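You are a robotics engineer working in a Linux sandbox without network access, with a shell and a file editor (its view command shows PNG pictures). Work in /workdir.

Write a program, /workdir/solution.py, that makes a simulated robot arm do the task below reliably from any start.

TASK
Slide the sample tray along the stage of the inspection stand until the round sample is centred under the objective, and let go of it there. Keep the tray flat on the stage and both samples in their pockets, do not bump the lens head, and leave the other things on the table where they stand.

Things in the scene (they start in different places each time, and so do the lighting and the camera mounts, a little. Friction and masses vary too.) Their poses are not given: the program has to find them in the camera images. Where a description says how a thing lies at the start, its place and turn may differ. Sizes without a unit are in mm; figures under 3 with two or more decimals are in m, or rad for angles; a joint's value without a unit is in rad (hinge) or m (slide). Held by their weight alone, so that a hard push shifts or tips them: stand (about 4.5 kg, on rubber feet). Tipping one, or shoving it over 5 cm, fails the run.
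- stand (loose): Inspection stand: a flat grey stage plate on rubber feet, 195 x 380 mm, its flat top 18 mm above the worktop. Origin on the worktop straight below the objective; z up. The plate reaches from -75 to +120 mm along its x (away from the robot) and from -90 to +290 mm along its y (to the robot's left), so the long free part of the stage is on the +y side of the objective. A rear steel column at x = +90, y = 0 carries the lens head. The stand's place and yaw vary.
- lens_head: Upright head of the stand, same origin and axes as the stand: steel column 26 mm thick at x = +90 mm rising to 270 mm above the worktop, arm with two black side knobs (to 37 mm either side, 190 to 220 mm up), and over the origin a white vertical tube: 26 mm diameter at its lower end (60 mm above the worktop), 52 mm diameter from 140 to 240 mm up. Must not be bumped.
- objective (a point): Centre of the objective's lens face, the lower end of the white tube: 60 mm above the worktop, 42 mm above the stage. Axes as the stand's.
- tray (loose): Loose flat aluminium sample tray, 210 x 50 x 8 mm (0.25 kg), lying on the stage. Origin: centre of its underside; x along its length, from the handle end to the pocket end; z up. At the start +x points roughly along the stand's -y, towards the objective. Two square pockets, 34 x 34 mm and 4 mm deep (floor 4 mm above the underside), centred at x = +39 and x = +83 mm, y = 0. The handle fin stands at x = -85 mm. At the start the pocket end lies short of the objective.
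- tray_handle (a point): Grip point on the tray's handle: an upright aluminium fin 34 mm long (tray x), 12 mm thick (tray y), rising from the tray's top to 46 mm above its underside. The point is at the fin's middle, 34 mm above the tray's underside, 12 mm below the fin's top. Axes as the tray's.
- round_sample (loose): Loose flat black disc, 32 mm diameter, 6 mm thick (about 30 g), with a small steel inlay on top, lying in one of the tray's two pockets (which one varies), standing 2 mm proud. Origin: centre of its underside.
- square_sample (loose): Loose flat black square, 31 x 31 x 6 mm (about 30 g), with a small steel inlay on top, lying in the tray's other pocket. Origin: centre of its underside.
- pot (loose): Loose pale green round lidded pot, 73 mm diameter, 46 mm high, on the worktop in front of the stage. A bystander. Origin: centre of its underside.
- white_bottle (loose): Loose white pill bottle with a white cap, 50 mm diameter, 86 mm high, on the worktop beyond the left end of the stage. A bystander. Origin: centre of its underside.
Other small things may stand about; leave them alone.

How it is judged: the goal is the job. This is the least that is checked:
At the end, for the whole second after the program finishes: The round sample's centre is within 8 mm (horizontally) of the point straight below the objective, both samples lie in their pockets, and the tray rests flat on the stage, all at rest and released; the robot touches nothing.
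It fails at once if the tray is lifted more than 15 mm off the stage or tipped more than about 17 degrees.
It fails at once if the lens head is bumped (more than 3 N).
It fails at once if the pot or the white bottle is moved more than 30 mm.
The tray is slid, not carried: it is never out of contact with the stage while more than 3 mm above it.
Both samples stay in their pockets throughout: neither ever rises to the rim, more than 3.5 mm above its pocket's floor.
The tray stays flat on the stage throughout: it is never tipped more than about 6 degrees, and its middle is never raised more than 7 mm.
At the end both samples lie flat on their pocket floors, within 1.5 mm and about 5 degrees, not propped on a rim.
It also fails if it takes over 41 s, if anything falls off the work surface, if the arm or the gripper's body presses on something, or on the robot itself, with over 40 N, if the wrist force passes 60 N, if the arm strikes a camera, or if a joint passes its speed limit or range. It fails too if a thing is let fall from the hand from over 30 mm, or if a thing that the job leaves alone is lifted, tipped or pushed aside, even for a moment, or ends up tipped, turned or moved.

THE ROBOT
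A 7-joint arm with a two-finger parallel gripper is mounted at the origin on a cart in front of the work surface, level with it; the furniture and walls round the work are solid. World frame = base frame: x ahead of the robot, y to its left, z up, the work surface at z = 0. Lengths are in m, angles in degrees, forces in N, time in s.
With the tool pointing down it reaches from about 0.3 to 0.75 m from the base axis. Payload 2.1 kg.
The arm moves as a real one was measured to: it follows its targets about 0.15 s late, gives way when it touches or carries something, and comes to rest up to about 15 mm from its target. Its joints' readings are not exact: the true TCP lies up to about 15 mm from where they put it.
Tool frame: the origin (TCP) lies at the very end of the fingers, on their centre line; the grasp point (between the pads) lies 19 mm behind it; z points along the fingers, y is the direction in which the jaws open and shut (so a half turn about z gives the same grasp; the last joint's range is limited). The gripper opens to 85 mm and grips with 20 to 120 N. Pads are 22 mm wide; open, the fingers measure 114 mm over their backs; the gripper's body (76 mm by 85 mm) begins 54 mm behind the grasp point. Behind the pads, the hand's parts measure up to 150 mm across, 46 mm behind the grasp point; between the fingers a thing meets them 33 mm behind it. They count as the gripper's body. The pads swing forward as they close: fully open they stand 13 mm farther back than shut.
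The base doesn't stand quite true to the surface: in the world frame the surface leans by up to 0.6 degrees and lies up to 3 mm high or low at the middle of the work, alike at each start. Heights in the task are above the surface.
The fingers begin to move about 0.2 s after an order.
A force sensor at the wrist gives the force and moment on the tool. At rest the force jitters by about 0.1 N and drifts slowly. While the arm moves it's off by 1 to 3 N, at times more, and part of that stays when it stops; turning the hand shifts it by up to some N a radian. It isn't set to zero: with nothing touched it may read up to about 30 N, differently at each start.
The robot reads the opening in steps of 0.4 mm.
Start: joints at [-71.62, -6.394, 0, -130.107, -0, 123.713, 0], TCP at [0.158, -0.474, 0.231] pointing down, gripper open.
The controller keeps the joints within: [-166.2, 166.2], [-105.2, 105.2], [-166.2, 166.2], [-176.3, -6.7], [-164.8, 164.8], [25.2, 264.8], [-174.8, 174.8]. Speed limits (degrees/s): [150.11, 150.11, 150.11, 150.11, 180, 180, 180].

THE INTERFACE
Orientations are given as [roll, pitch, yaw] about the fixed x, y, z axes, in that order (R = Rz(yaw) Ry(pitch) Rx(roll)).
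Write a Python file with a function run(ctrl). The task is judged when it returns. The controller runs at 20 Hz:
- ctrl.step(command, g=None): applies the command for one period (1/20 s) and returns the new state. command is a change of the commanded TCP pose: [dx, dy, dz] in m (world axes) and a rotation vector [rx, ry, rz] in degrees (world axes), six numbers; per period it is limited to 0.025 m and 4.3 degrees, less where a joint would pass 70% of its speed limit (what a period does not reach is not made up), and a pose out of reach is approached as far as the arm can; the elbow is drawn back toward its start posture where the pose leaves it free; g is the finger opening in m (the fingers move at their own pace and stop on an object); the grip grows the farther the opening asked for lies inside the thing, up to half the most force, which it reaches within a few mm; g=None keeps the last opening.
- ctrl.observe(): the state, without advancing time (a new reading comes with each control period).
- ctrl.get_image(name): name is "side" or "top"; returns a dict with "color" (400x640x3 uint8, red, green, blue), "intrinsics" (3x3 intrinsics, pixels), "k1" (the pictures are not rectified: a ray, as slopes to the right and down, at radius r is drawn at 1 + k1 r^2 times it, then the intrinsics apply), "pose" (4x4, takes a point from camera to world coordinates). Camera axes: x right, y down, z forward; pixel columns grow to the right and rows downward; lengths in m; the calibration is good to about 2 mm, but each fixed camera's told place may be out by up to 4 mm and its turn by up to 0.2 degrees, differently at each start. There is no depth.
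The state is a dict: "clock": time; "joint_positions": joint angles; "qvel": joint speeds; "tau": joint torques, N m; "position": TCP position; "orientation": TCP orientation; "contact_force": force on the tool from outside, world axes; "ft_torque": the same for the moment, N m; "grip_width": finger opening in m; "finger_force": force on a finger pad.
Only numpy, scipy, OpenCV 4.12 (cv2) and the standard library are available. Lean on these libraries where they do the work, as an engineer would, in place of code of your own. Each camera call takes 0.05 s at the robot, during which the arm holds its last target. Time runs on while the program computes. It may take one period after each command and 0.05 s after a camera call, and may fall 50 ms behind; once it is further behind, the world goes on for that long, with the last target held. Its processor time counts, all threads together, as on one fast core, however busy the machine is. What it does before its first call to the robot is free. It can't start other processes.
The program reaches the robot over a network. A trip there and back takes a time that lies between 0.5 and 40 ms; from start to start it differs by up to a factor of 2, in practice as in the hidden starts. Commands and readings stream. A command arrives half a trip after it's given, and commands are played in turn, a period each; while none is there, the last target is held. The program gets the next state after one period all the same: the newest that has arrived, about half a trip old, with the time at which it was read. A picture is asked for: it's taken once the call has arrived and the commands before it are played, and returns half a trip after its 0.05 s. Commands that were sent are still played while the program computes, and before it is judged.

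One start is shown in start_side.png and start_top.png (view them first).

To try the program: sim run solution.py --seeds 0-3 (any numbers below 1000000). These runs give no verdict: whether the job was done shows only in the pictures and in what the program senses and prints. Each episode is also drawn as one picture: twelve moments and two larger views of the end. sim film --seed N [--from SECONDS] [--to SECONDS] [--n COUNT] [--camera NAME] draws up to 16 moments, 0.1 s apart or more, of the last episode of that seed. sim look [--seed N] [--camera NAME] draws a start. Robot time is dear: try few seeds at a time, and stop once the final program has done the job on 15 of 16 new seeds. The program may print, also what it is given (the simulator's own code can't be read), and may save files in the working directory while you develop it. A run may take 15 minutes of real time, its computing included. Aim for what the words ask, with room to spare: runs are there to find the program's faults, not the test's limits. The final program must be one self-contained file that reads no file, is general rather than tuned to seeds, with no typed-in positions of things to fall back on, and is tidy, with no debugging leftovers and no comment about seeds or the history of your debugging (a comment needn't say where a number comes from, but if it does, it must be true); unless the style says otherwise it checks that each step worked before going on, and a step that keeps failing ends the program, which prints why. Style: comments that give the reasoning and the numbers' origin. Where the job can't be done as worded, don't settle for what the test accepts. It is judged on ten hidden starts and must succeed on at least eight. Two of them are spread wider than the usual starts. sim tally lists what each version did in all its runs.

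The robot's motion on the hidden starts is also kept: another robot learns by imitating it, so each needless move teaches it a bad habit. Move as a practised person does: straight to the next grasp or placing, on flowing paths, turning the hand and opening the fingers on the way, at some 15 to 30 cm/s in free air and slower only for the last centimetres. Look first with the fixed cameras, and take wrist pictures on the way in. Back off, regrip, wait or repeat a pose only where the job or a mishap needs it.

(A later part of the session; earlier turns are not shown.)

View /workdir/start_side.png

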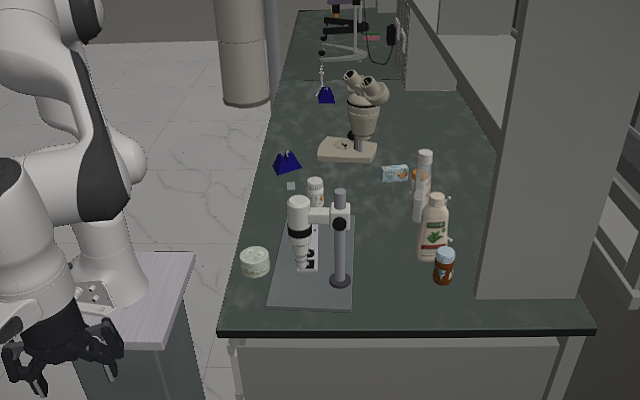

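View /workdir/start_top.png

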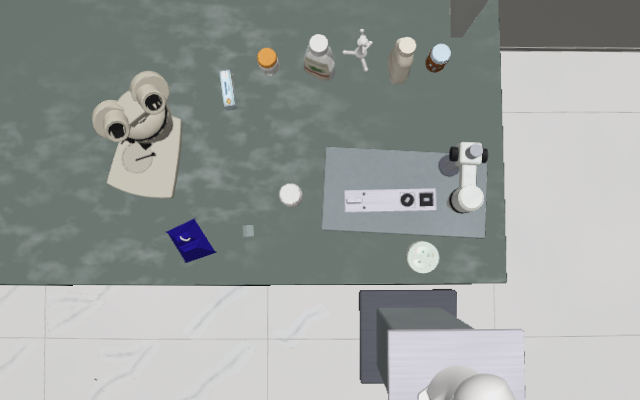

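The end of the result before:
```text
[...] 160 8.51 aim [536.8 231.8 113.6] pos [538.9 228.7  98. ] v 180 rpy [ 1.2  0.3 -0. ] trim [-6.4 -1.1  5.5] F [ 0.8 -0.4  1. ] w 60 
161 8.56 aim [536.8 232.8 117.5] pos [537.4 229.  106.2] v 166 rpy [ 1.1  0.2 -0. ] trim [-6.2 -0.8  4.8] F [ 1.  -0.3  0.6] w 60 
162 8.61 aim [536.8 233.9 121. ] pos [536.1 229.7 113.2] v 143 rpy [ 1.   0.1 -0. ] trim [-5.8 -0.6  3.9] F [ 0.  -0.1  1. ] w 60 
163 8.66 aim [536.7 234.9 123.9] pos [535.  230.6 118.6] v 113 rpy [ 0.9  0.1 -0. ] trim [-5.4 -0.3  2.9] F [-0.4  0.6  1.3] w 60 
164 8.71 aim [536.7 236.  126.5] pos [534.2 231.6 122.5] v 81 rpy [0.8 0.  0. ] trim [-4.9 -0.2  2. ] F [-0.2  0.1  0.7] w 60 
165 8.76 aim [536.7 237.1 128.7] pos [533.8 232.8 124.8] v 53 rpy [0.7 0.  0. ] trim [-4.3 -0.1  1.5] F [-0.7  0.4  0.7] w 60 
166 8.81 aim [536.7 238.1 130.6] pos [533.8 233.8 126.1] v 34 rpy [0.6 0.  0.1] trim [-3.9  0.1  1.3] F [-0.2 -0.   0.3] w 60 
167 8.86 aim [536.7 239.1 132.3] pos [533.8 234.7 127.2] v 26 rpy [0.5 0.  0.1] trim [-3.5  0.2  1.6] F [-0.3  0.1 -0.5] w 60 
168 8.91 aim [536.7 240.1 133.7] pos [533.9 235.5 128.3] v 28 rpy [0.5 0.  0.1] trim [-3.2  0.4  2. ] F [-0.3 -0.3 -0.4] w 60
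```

```bash
cd /workdir; sed -n '1,56p;290,520p' solution.py; sim run solution.py --seeds 1000-1003
```

```text
"""Slide the sample tray along the stage until the round sample is under the objective.

The top camera finds the tray and the stage, and the stage's outline gives the objective.
The hand arcs over the lens head, takes the handle fin from above, and slides the tray while
pressing it lightly down. The joint readings are too rough for an 8 mm goal, so they are only
trusted for short moves from something seen: the side camera centres the hand over the fin, the
top camera shows how the tray lies in the hand, and the side camera, which can look in under the
objective, checks the result before and after letting go.

Units are m, rad, N and s. A pose in plan is (x, y, yaw); an aim for the hand is (x, y, z, yaw).
"""
from collections import deque

import cv2
import numpy as np
from scipy.interpolate import BSpline
from scipy.ndimage import gaussian_filter1d
from scipy.optimize import least_squares
from scipy.spatial.transform import Rotation

# Sizes from the task's description. Heights are above the worktop.
STAGE_X, STAGE_Y, STAGE_Z = (-0.075, 0.120), (-0.090, 0.290), 0.018
TRAY_X, TRAY_Y, TRAY_Z = (-0.105, 0.105), (-0.025, 0.025), STAGE_Z + 0.008
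SAMPLE_Z = STAGE_Z + 0.010
POCKETS = (0.039, 0.083)
DISC_RADIUS, SQUARE_HALF = 0.016, 0.0155
HANDLE = (-0.085, 0.0)
FIN_THICKNESS = 0.012
TUBE_TOP = 0.240
# Measured in top pictures: the plate's bright face ends this far inside its stated size.
STAGE_BEVEL = 0.0013

# The fin reaches from 8 to 46 mm above the stage. Fingertips at 26 mm neither meet the tray nor
# miss the fin when the arm's height is out by its full 15 mm.
GRASP_Z = STAGE_Z + 0.026
# 60 mm over the tube, and 30 mm over the column, which lies a further 90 mm from the path.
PASS_Z = TUBE_TOP + 0.060
# Down to about this height the side camera sees the finger links over the top of the lens head.
LOOK_Z = 0.135
OPEN = 0.060                  # 24 mm each side of the fin, for the arm's and the camera's errors
SHUT = FIN_THICKNESS - 0.006  # a few mm inside the fin gives the full 60 N grip
# Pressing keeps the tray on the stage. It must exceed the sensor's 1 to 3 N error in motion.
PRESS = 5.0
BUMP = 15.0                   # well above that error and the tray's friction (measured: 2 to 3 N)
# Of the 8 mm allowed, 2 mm are kept for the side camera's error, 1 mm for the sample's play in
# its pocket and the rest as spare. Once the tray is let go, a regrip has to be worth more.
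CENTRED, ACCEPTED = 0.003, 0.005
TRIES = 3                     # a try takes about 9 s of the 41 s

PERIOD = 0.05
LAG = 0.20                    # the arm's 0.15 s, and one period until its reading is here


class Failure(Exception):
    """The job cannot go on."""

        picture = self.look("side")
        arm.refresh()
        tcp, axes = (before + arm.state["position"]) / 2, arm.orientation().as_matrix()
        cell, spare = 0.001, 25  # room for the arm's 15 mm and the cameras' errors
        # The links lie 35 to 90 mm behind the fingertips, and up to 75 mm to either side.
        across = np.arange(-75 - spare, 76 + spare) * cell
        points = tcp + grid(across, np.arange(-0.090, -0.035, cell)) @ axes[:, 1:].T
        now = picture.sample(points[..., :2], points[..., 2])
        clear = self.without_hand.sample(points[..., :2], points[..., 2])
        dark = np.clip(1 - now / np.maximum(clear, 1), 0, 0.3)
        scores = []
        for first in range(2 * spare + 1):
            part = dark[first:len(dark) - 2 * spare + first]
            scores.append(cv2.matchTemplate(part, part[::-1], cv2.TM_CCOEFF_NORMED)[0, 0])
        if max(scores) < 0.5 or not 0.2 < np.mean(dark > 0.2) < 0.8:
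            print("The hand is not clear in the side picture; relying on the jaws' width.")
            return np.zeros(2)
        return (np.argmax(scores) - spare) * cell * axes[:2, 1]


# ---------------------------------------------------------------- moving

def route(corners, speed):
    """One aim per period along the smooth curve that rounds off a polygon of aims.

    It speeds up gently, cruises, and slows in step with the way that is left.
    """
    degree = min(3, len(corners) - 1)
    knots = np.r_[np.zeros(degree), np.linspace(0, 1, len(corners) - degree + 1), np.ones(degree)]
    curve = BSpline(knots, np.array(corners), degree)(np.linspace(0, 1, 600))
    # A turn counts as the way it moves a point 0.15 m off, about where the samples are.
    pieces = np.linalg.norm(np.diff(curve, axis=0) * (1, 1, 1, 0.15), axis=1) + 1e-9
    done = np.cumsum(pieces) - pieces / 2
    left = pieces.sum() - done
    acceleration = 2 * speed  # full speed after half a second
    speeds = np.minimum(np.sqrt(2 * acceleration * np.minimum(done, left)),
                        np.minimum(speed, speed / 8 + 2.5 * left))
    times = np.r_[0, np.cumsum(pieces / speeds)]
    ticks = np.arange(PERIOD, times[-1] + PERIOD, PERIOD)
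    return np.column_stack([np.interp(ticks, times, column) for column in curve.T])


class Arm:
    """Makes the hand follow aims.

    Left alone, the arm stops several mm and a degree or two off its target. A PI loop (the trim)
    removes that. It compares the reading with the aim of LAG ago, so the plain delay does not
    wind it up.
    """

    # Chosen on a friction model fitted to logged slides. An overshoot is slow to undo, because
    # the joints stick, so these are gains that arrive without one.
    P_GAIN, I_GAIN = 0.3, 2.3
    PRESS_GAIN = 0.0016  # m/s per N: settles in about half a second on an arm of some 1 N/mm
    TRIM_LIMIT = np.array([0.025] * 3 + [0.09] * 3)

    def __init__(self, ctrl):
        self.ctrl = ctrl
        self.state = ctrl.observe()
        self.aim = self.pose()
        self.target = self.aim[:3], self.orientation()
        self.trim, self.last_error = np.zeros(6), np.zeros(6)
        self.past = deque(maxlen=12)
        self.forces = deque([self.state["contact_force"]], maxlen=4)
        self.force_zero = self.force()
        self.lever = None  # while the tray is held: the round sample in the hand's plan frame
        self.held_z = None

    def refresh(self):
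        """Take the newest reading after a picture, during which time has run on."""
        self.state = self.ctrl.observe()

    def orientation(self):
        return Rotation.from_euler("xyz", self.state["orientation"], degrees=True)

    def pose(self):
        return np.r_[self.state["position"], np.radians(self.state["orientation"][2])]

    def force(self):
        """Mean of the last readings, which serves as the sensor's zero when nothing is touched."""
        return np.mean(self.forces, axis=0)

    def load(self):
        return self.state["contact_force"] - self.force_zero

    def error(self, aim):
        """What the hand lacks of an aim: a shift and a rotation vector."""
        if self.lever is None:
            turn = pointing_down(aim[3]) * self.orientation().inv()
            return np.r_[aim[:3] - self.state["position"], turn.as_rotvec()]
        # With the tray in hand only the sample's place counts; the stage sets height and tilt.
        return np.r_[place(aim, self.lever) - place(self.pose(), self.lever), np.zeros(4)]

    def step(self, aim, grip=None, trimming=True):
        clock = self.state["clock"]
        self.past.append(np.r_[clock, aim])
        times, *columns = np.transpose(self.past)
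        due = np.array([np.interp(clock - LAG, times, column) for column in columns])
        error = self.error(due)
        if trimming:
            self.trim += self.P_GAIN * (error - self.last_error) + self.I_GAIN * PERIOD * error
        self.last_error = error
        if self.lever is not None:
            # 2 N more for each mm of rise, so that a wrong force reading cannot lift the tray.
            wanted = PRESS + 2000 * max(0, self.state["position"][2] - self.held_z)
            self.trim[2] += self.PRESS_GAIN * PERIOD * (self.load()[2] - wanted)
        self.trim = np.clip(self.trim, -self.TRIM_LIMIT, self.TRIM_LIMIT)

        position = aim[:3] + self.trim[:3]
        orientation = Rotation.from_rotvec(self.trim[3:]) * pointing_down(aim[3])
        turn = (orientation * self.target[1].inv()).as_rotvec(degrees=True)
        self.state = self.ctrl.step(np.r_[position - self.target[0], turn], grip)
        self.aim, self.target = aim, (position, orientation)
        self.forces.append(self.state["contact_force"])

    def hold(self, sample):
        """Begin to steer the sample. The aim moves to where the hand is; the target stays put."""
        self.aim = self.pose()
        turn = self.target[1] * pointing_down(self.aim[3]).inv()
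        self.trim = np.r_[self.target[0] - self.aim[:3], turn.as_rotvec()]
        self.last_error = np.zeros(6)
        self.past.clear()
        self.lever, self.held_z = relative(self.aim, sample), self.aim[2]

    def grips_fin(self):
        return (abs(self.state["grip_width"] - FIN_THICKNESS) < 0.004
                and self.state["finger_force"] > 15)


# ---------------------------------------------------------------- the job

def way_to_handle(start, scene, grasp_z):
    """Corners of a path that is straight in plan, arcs over the lens head and ends downwards."""
    handle, yaw = place(scene.tray, HANDLE), scene.tray[2]
    distance = np.linalg.norm(handle - start[:2])
    heading = (handle - start[:2]) / distance
    abreast = (scene.stand[:2] - start[:2]) @ heading
    corners = [start]
    if 0.15 < abreast < distance:  # the lens head is on the way, as it is not for a regrip
        for along in (abreast - 0.15, abreast + 0.02, (abreast + 2 * distance) / 3):
            corners.append([*(start[:2] + along * heading), PASS_Z,
                            np.interp(along, (0, abreast), (start[3], yaw))])
        corners.append([*handle, LOOK_Z + 0.050, yaw])
    return corners + [[*handle, z, yaw] for z in (LOOK_Z, grasp_z + 0.040, grasp_z)]


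def reach(arm, scene, grasp_z):
    """Bring the open jaws round the fin in one move, centring them on the way down."""
    offset, shift = None, np.zeros(2)
    for aim in route(way_to_handle(arm.aim, scene, grasp_z), speed=0.27):
        if offset is None and aim[2] < LOOK_Z:
            arm.force_zero = arm.force()
            offset = scene.hand_offset(arm)
        if offset is not None:
            shift += 0.25 * (-offset - shift)  # eased in, and all but done above the fin's top
            if np.linalg.norm(arm.load()) > BUMP:
                raise Mishap("the fingers met something on the way down")
        arm.step(aim + (*shift, 0, 0), OPEN)
    # The lag leaves a few mm, which the arm makes good before the fingers start to move.
    for _ in range(20):
        if np.linalg.norm(arm.error(arm.aim)[:3]) < 0.012:
            return
        arm.step(arm.aim)
    raise Mishap("the arm does not arrive at the handle")


def grasp(arm, scene):
    """Shut the jaws and see how the tray lies in them. False if they do not hold the fin."""
    for _ in range(30):
        free = arm.state["grip_width"] > 0.035  # the pads cannot have met the fin yet
        if free:
            arm.force_zero = arm.force()
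        arm.step(arm.aim, SHUT, trimming=free)
        if arm.grips_fin():
            break
    else:
        return False
    arm.step(arm.aim, trimming=False)  # a period for the pads to square the tray
    # If the wrist hides the tray, the earlier pose serves: centred jaws hardly move it.
    scene.find_tray("top")
    arm.refresh()
    arm.hold(scene.sample_centre())
    return True


def slide(arm, scene):
    """Slide until the sample is seen under the objective; the first move normally does it."""
    tray_turn = scene.tray[2] - arm.aim[3]

    def push(aim):
        arm.step(aim)
        if not arm.grips_fin():
            raise Mishap("the fin slipped out of the fingers")
        if np.linalg.norm(arm.load()[:2]) > BUMP:
            raise Failure("something blocks the tray")
        hand = arm.pose()
        tray_yaw = hand[3] + tray_turn
        scene.tray = np.r_[place(hand, arm.lever) - rot2(tray_yaw) @ (scene.round_x, 0), tray_yaw]

    # Squaring the tray with the stage on the way keeps the hand clear of the knobs and the pot.
    yaw = scene.stand[2] - np.pi / 2 - tray_turn
    for _ in range(TRIES):
        goal = np.r_[scene.stand[:2] - rot2(yaw) @ arm.lever, arm.aim[2], yaw]
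        for aim in route([arm.aim, goal], speed=0.12):
            push(aim)
        for waited in range(1, 40):
            push(goal)
            if waited >= LAG / PERIOD and np.linalg.norm(arm.error(goal)) < 0.002:
                break
        miss = scene.measure_miss()
        if miss < CENTRED:
            return
        print(f"The sample is {1000 * miss:.1f} mm off; correcting.")
        arm.lever = relative(arm.pose(), scene.sample_centre())
    raise Mishap("the sample does not come to rest under the objective")


def let_go(arm):
    """Open, and rise once the pads are clear of the fin, leaning away from the lens head."""
    arm.lever = None
    for tick in range(30):
        # Easing off the press by 5 mm keeps the hand from sagging onto the tray as the grip goes.
        arm.step(arm.aim + (0, 0, 0.001 if tick < 5 else 0, 0), OPEN, trimming=False)
        if arm.state["grip_width"] > FIN_THICKNESS + 0.010:
            break
    else:
        raise Failure("the fingers do not open")
    start = arm.aim
    above = np.r_[start[:2], 0.2 * start[2] + 0.8 * LOOK_Z, start[3]]
    clear = np.r_[place(start, (-0.015, 0)), LOOK_Z, start[3]]
    for aim in route([start, above, clear], speed=0.22):
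seed 1000: ran (10.02 s, 0.16 s of it while the program computed)
  peaks (forces smoothed over 0.04 s; joint_speed as a share of its limit): {'wrist_N': 5.78, 'joint_speed': 0.4}
  printed:
    Done: the round sample is seen 1.2 mm from the objective's axis.
seed 1001: ran (9.87 s, 0.15 s of it while the program computed)
  peaks (forces smoothed over 0.04 s; joint_speed as a share of its limit): {'wrist_N': 7.65, 'joint_speed': 0.34}
  printed:
    Done: the round sample is seen 2.5 mm from the objective's axis.
seed 1002: ran (10.57 s, 0.15 s of it while the program computed)
  peaks (forces smoothed over 0.04 s; joint_speed as a share of its limit): {'wrist_N': 7.63, 'joint_speed': 0.35}
  printed:
    Done: the round sample is seen 1.3 mm from the objective's axis.
seed 1003: ran (10.13 s, 0.16 s of it while the program computed)
  peaks (forces smoothed over 0.04 s; joint_speed as a share of its limit): {'wrist_N': 7.74, 'joint_speed': 0.35}
  printed:
    Done: the round sample is seen 1.1 mm from the objective's axis.
seed 1000 drawn, picture: /workdir/pics/film_24_1000.png
seed 1001 drawn, picture: /workdir/pics/film_24_1001.png
seed 1002 drawn, picture: /workdir/pics/film_24_1002.png
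seed 1003 drawn, picture: /workdir/pics/film_24_1003.png
4 run
```

View /workdir/pics/film_24_1001.png

```bash
cd /workdir; sim film --seed 1001 --from 5 --to 9.5 --n 12 --camera side; sim tally | tail -3
```

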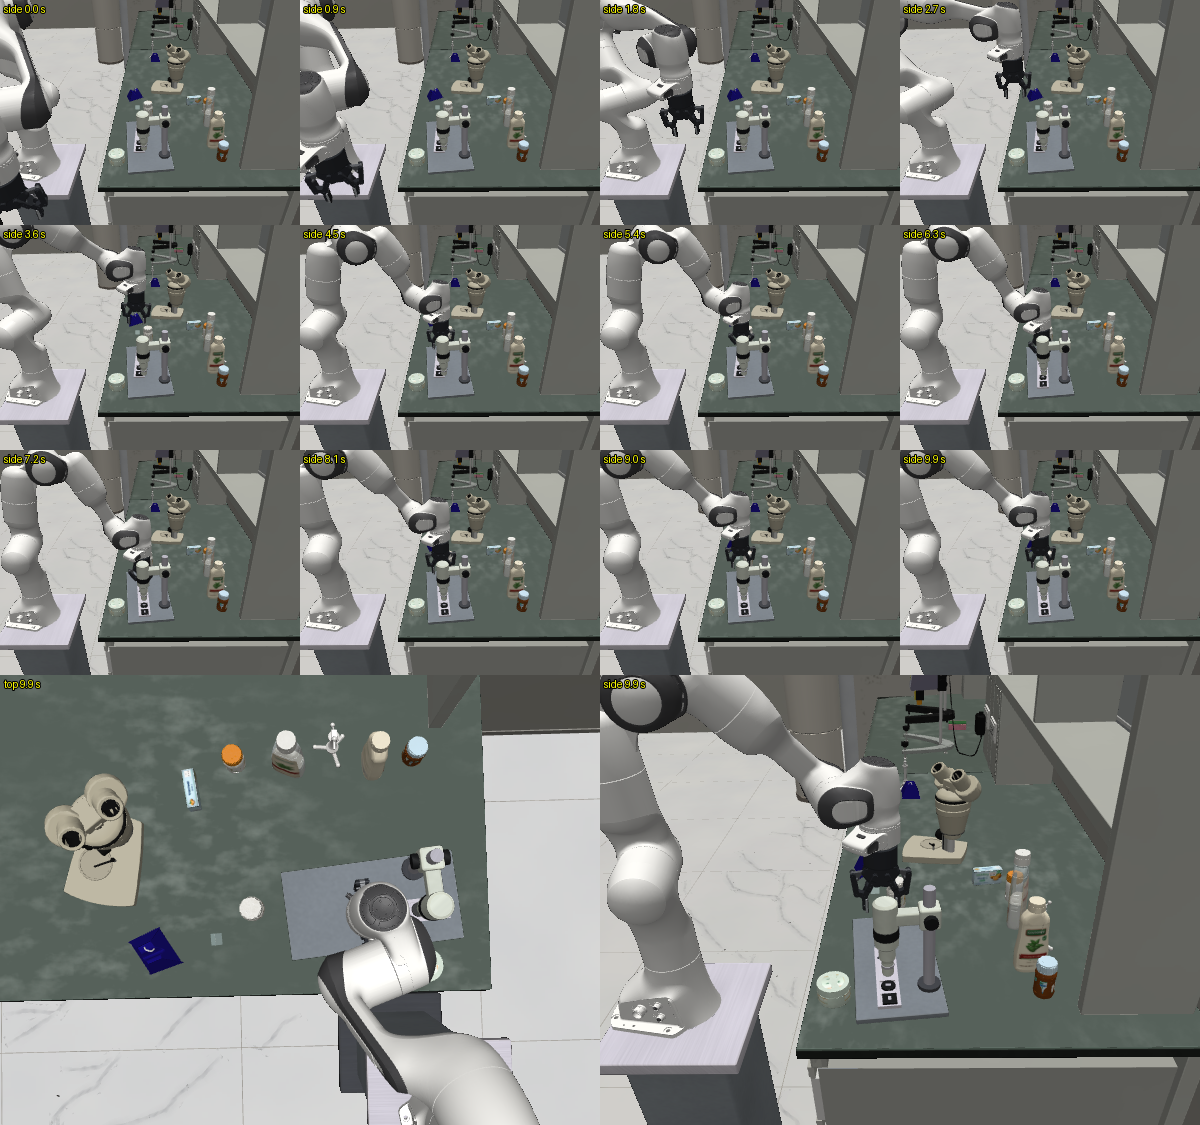

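```text
picture: /workdir/pics/part_0_1001.png
version 7, dev.py: 1 runs, on seeds 3; peak wrist force 6 N, highest fall 0 mm, largest shift of a thing to be left alone 0 mm
version 8, dev.py: 1 runs, on seeds 3; peak wrist force 5 N, highest fall 0 mm, largest shift of a thing to be left alone 0 mm
version 9, solution.py as it stands: 4 runs, on seeds 1000-1003; peak wrist force 8 N, highest fall 0 mm, largest shift of a thing to be left alone 0 mm
```

```bash
cd /workdir; cat > a5.py <<'E'
import pickle,cv2,numpy as np,solution as S
from scipy.spatial.transform import Rotation as Rot
def fk(q):
    a=[0,0,0,.0825,-.0825,0,.088];d=[.333,0,.316,0,.384,0,.107];al=np.array([0,-1,1,1,-1,1,1])*np.pi/2;T=np.eye(4)
    for i in range(7):
        A=np.eye(4);A[:3,:3]=Rot.from_euler('x',al[i]).as_matrix();A[0,3]=a[i];B=np.eye(4);B[:3,:3]=Rot.from_euler('z',q[i]).as_matrix();B[2,3]=d[i];T=T@A@B
    return T
L,P,tr,st,pk=pickle.load(open('data/e5235.pkl','rb'))
out=[]
for k in('start','hover','end','up'):
    s=P[k]['s'];T=fk(np.radians(s['joint_positions']));print(np.round(np.linalg.inv(T)@np.r_[s['position'],1],3))
    sh=P[k]['side'];pose=sh['pose']
    def pr(p):
        c=(p-pose[:3,3])@pose[:3,:3];u=c[:,:2]/c[:,2:];u=u*(1+sh['k1']*(u*u).sum(1,keepdims=True));return u@sh['intrinsics'][:2,:2].T+sh['intrinsics'][:2,2]
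    off=np.array([-.008,-.005,0]) if k!='start' else 0
    box=np.array([(r,w,z) for z in(-.045,-.005) for r,w in((.03,-.03),(.095,-.03),(.095,.03),(.03,.03))])
    W=(box@Rot.from_euler('z',45,degrees=True).as_matrix().T)@T[:3,:3].T+T[:3,3]+off
    uv=pr(W);c=np.clip(uv.mean(0).astype(int)-50,0,[540,300])
    im=cv2.resize(sh['color'][c[1]:c[1]+100,c[0]:c[0]+100,::-1],None,fx=5,fy=5,interpolation=cv2.INTER_CUBIC)
    q=((uv-c+.5)*5).astype(np.int32);cv2.polylines(im,[q[:4],q[4:]],True,(0,0,255));out.append(im)
    if k=='end': print('box heights',W[:,2].min(),W[:,2].max(),'box rel. TCP',np.round((W[:4,:2]-off[:2]-s['position'][:2])@S.rot2(np.radians(s['orientation'][2]))*1e3))
cv2.imwrite('m2.png',np.hstack(out))
E
python3 a5.py; sim run solution.py --seeds 1004-1009
```

View /workdir/m2.png

```text
[-0.    -0.     0.173  1.   ]
[-0.    -0.     0.173  1.   ]
[-0.     0.     0.173  1.   ]
box heights 0.2192126785623002 0.2594944373883403 box rel. TCP [[ 43.  -1.]
 [ 89. -47.]
 [ 46. -89.]
 [  0. -43.]]
[-0.     0.     0.173  1.   ]
seed 1004: ran (9.85 s, 0.13 s of it while the program computed)
  peaks (forces smoothed over 0.04 s; joint_speed as a share of its limit): {'wrist_N': 7.73, 'joint_speed': 0.35}
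  printed:
    Done: the round sample is seen 1.5 mm from the objective's axis.
seed 1005: ran (10.8 s, 0.13 s of it while the program computed)
  peaks (forces smoothed over 0.04 s; joint_speed as a share of its limit): {'wrist_N': 6.88, 'joint_speed': 0.42}
  printed:
    Done: the round sample is seen 1.0 mm from the objective's axis.
seed 1006: ran (9.61 s, 0.14 s of it while the program computed)
  peaks (forces smoothed over 0.04 s; joint_speed as a share of its limit): {'wrist_N': 5.97, 'joint_speed': 0.33}
  printed:
    Done: the round sample is seen 1.1 mm from the objective's axis.
seed 1007: ran (10.5 s, 0.13 s of it while the program computed)
  peaks (forces smoothed over 0.04 s; joint_speed as a share of its limit): {'wrist_N': 7.7, 'joint_speed': 0.38}
  printed:
    Done: the round sample is seen 1.5 mm from the objective's axis.
seed 1008: ran (10.22 s, 0.16 s of it while the program computed)
  peaks (forces smoothed over 0.04 s; joint_speed as a share of its limit): {'wrist_N': 7.31, 'joint_speed': 0.35}
  printed:
    Done: the round sample is seen 0.8 mm from the objective's axis.
seed 1009: ran (10.2 s, 0.13 s of it while the program computed)
  peaks (forces smoothed over 0.04 s; joint_speed as a share of its limit): {'wrist_N': 5.61, 'joint_speed': 0.34}
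  printed:
    Done: the round sample is seen 1.6 mm from the objective's axis.
seed 1004 drawn, picture: /workdir/pics/film_30_1004.png
seed 1005 drawn, picture: /workdir/pics/film_30_1005.png
seed 1006 drawn, picture: /workdir/pics/film_30_1006.png
seed 1007 drawn, picture: /workdir/pics/film_30_1007.png
seed 1008 drawn, picture: /workdir/pics/film_30_1008.png
seed 1009 drawn, picture: /workdir/pics/film_30_1009.png
6 run
```

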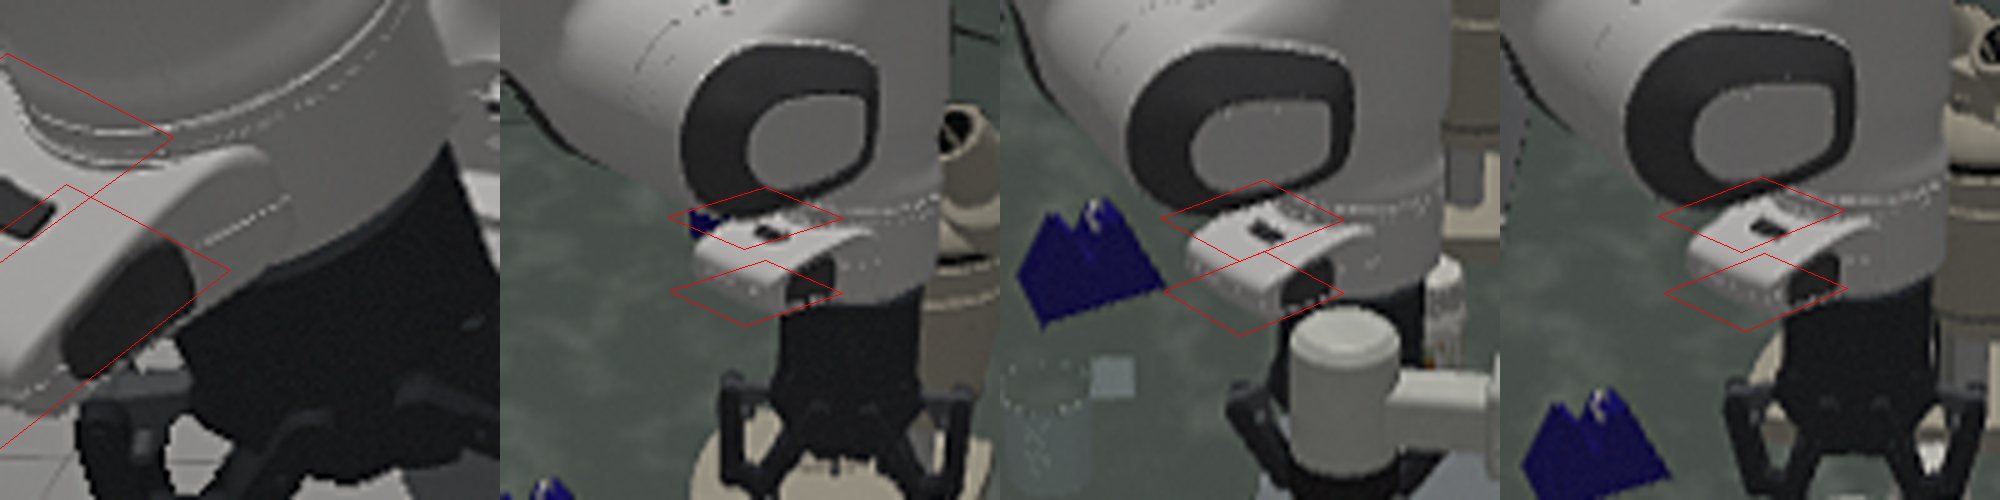

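```bash
cd /workdir; sim run solution.py --seeds 1010-1015 | grep -v drawn; sim tally | tail -2; python3 - <<'E'
import cv2,glob,numpy as np
T=[]
for s in range(1000,1016):
    im=cv2.imread(glob.glob('pics/film_*_%d.png'%s)[0])[850:1050,800:1020]
    im=cv2.resize(im,None,fx=2,fy=2,interpolation=cv2.INTER_CUBIC);cv2.putText(im,str(s),(5,20),0,.7,(0,255,255),2);T.append(im)
cv2.imwrite('m2.png',np.vstack([np.hstack(T[i:i+4]) for i in range(0,16,4)]))
E
```

View /workdir/m2.png

```text
seed 1010: ran (10.14 s, 0.17 s of it while the program computed)
  peaks (forces smoothed over 0.04 s; joint_speed as a share of its limit): {'wrist_N': 5.7, 'joint_speed': 0.36}
  printed:
    Done: the round sample is seen 0.9 mm from the objective's axis.
seed 1011: ran (9.97 s, 0.16 s of it while the program computed)
  peaks (forces smoothed over 0.04 s; joint_speed as a share of its limit): {'wrist_N': 5.19, 'joint_speed': 0.37}
  printed:
    Done: the round sample is seen 1.7 mm from the objective's axis.
seed 1012: ran (10.24 s, 0.12 s of it while the program computed)
  peaks (forces smoothed over 0.04 s; joint_speed as a share of its limit): {'wrist_N': 6.06, 'joint_speed': 0.41}
  printed:
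    Done: the round sample is seen 0.4 mm from the objective's axis.
seed 1013: ran (10.11 s, 0.14 s of it while the program computed)
  peaks (forces smoothed over 0.04 s; joint_speed as a share of its limit): {'wrist_N': 5.7, 'joint_speed': 0.34}
  printed:
    Done: the round sample is seen 1.3 mm from the objective's axis.
seed 1014: ran (9.65 s, 0.08 s of it while the program computed)
  peaks (forces smoothed over 0.04 s; joint_speed as a share of its limit): {'wrist_N': 8.26, 'joint_speed': 0.31}
  printed:
    Done: the round sample is seen 0.5 mm from the objective's axis.
seed 1015: ran (10.37 s, 0.21 s of it while the program computed)
  peaks (forces smoothed over 0.04 s; joint_speed as a share of its limit): {'wrist_N': 5.8, 'joint_speed': 0.4}
  printed:
    Done: the round sample is seen 1.2 mm from the objective's axis.
6 run
version 8, dev.py: 1 runs, on seeds 3; peak wrist force 5 N, highest fall 0 mm, largest shift of a thing to be left alone 0 mm
version 9, solution.py as it stands: 16 runs, on seeds 1000-1015; peak wrist force 8 N, highest fall 0 mm, largest shift of a thing to be left alone 0 mm
```

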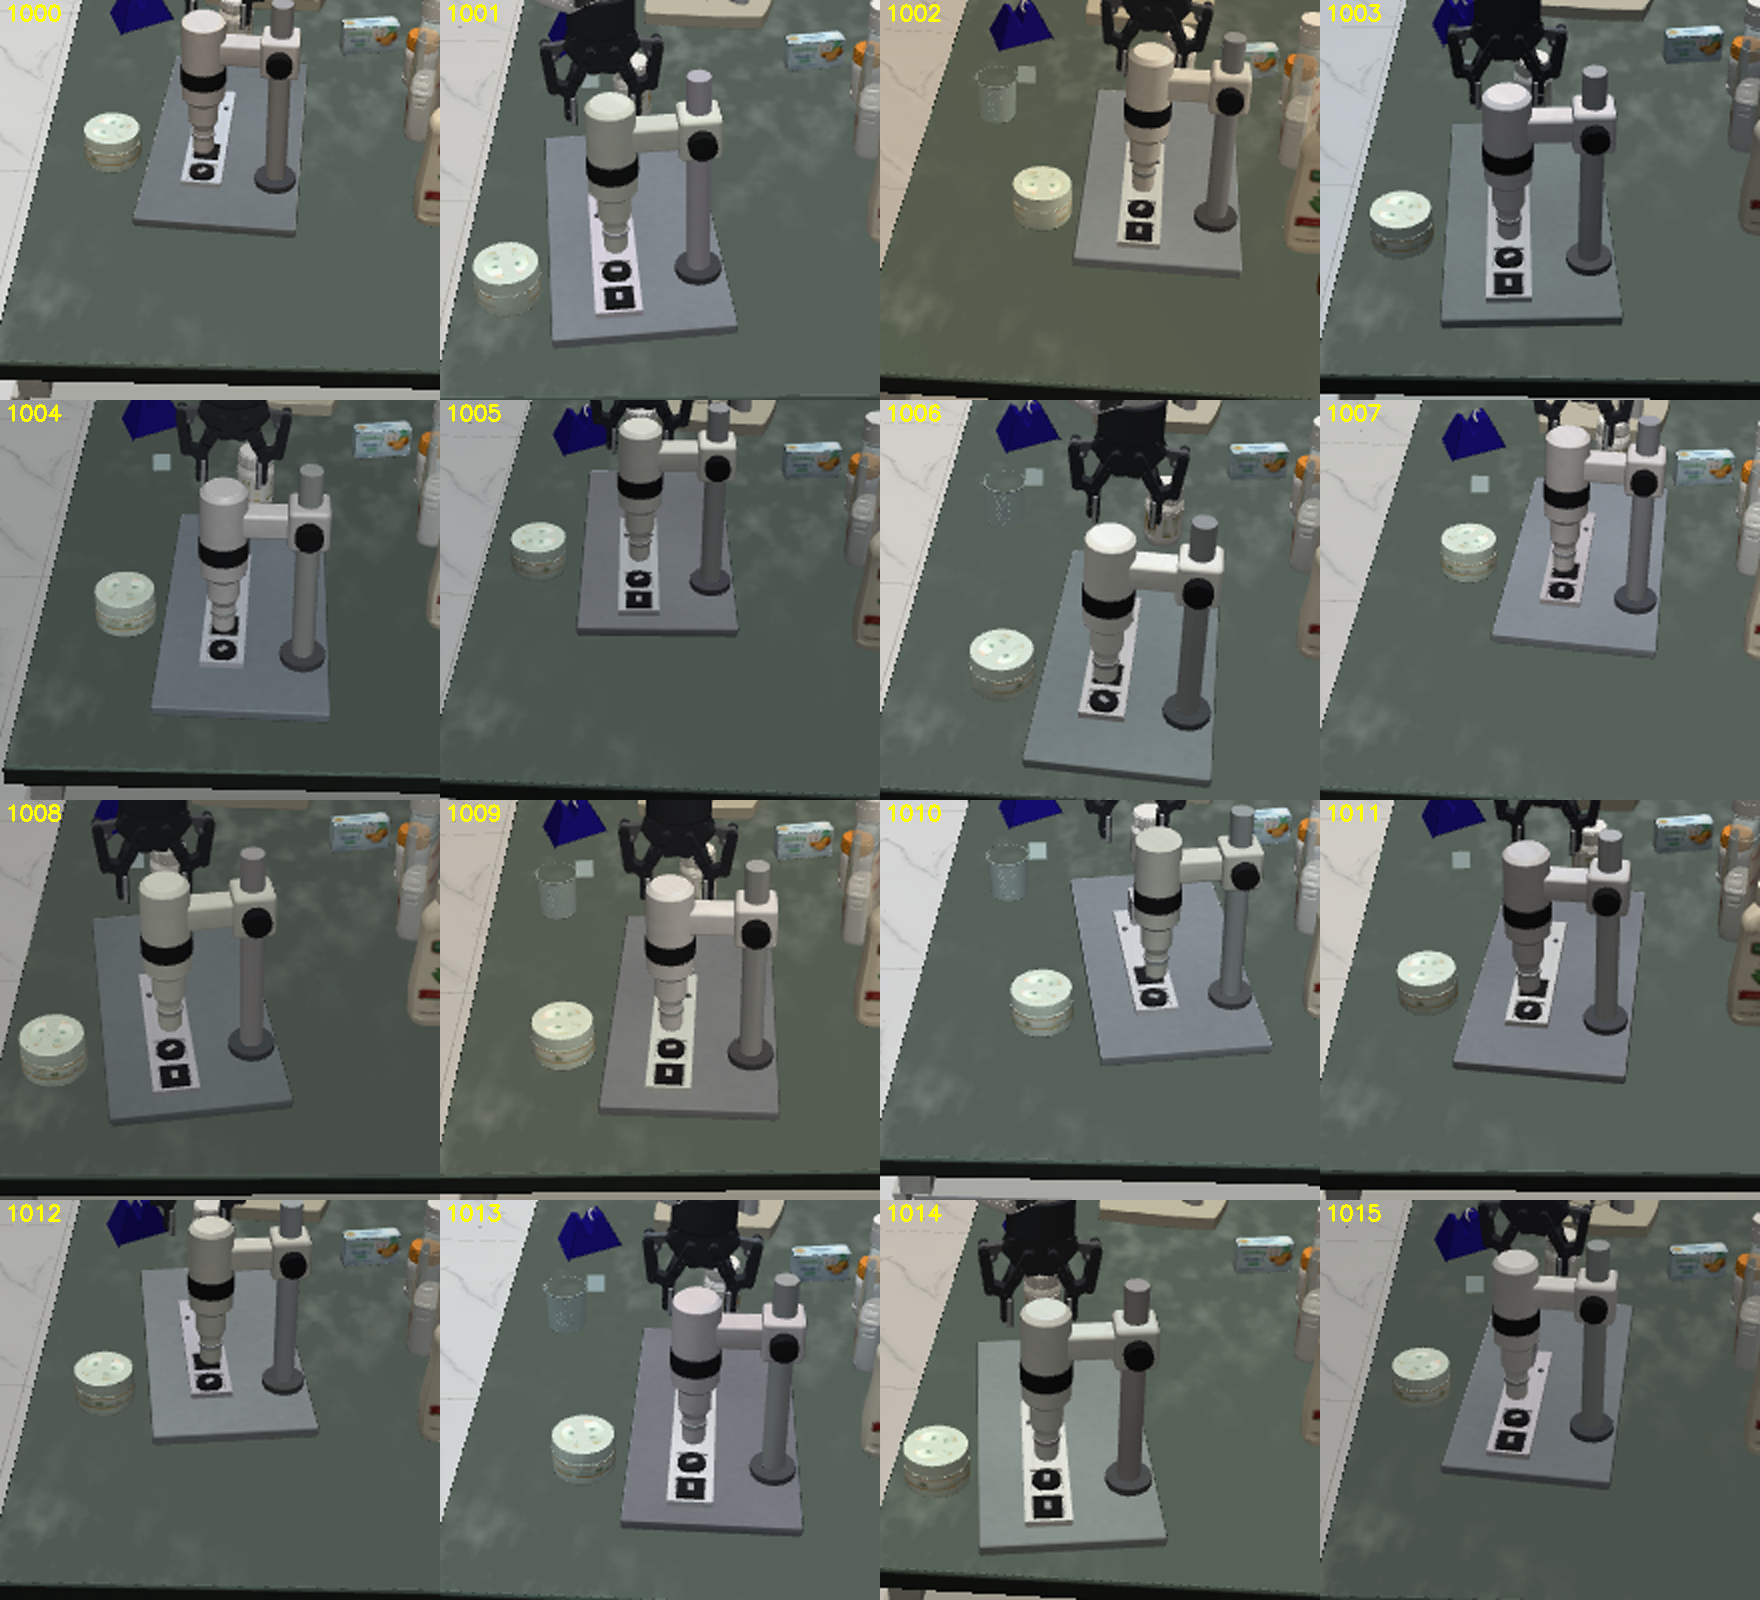

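```bash
cd /workdir; rm -rf a[1-5].py t[1-4].py fitm.py old.py dev.py exp1.py vis.py mont.py probe.py inj.txt wrap.txt m[1-3].png data __pycache__; ls; sim tally | tail -1
```

```text
pics
solution.py
start_side.png
start_top.png
version 9, solution.py as it stands: 16 runs, on seeds 1000-1015; peak wrist force 8 N, highest fall 0 mm, largest shift of a thing to be left alone 0 mm
```

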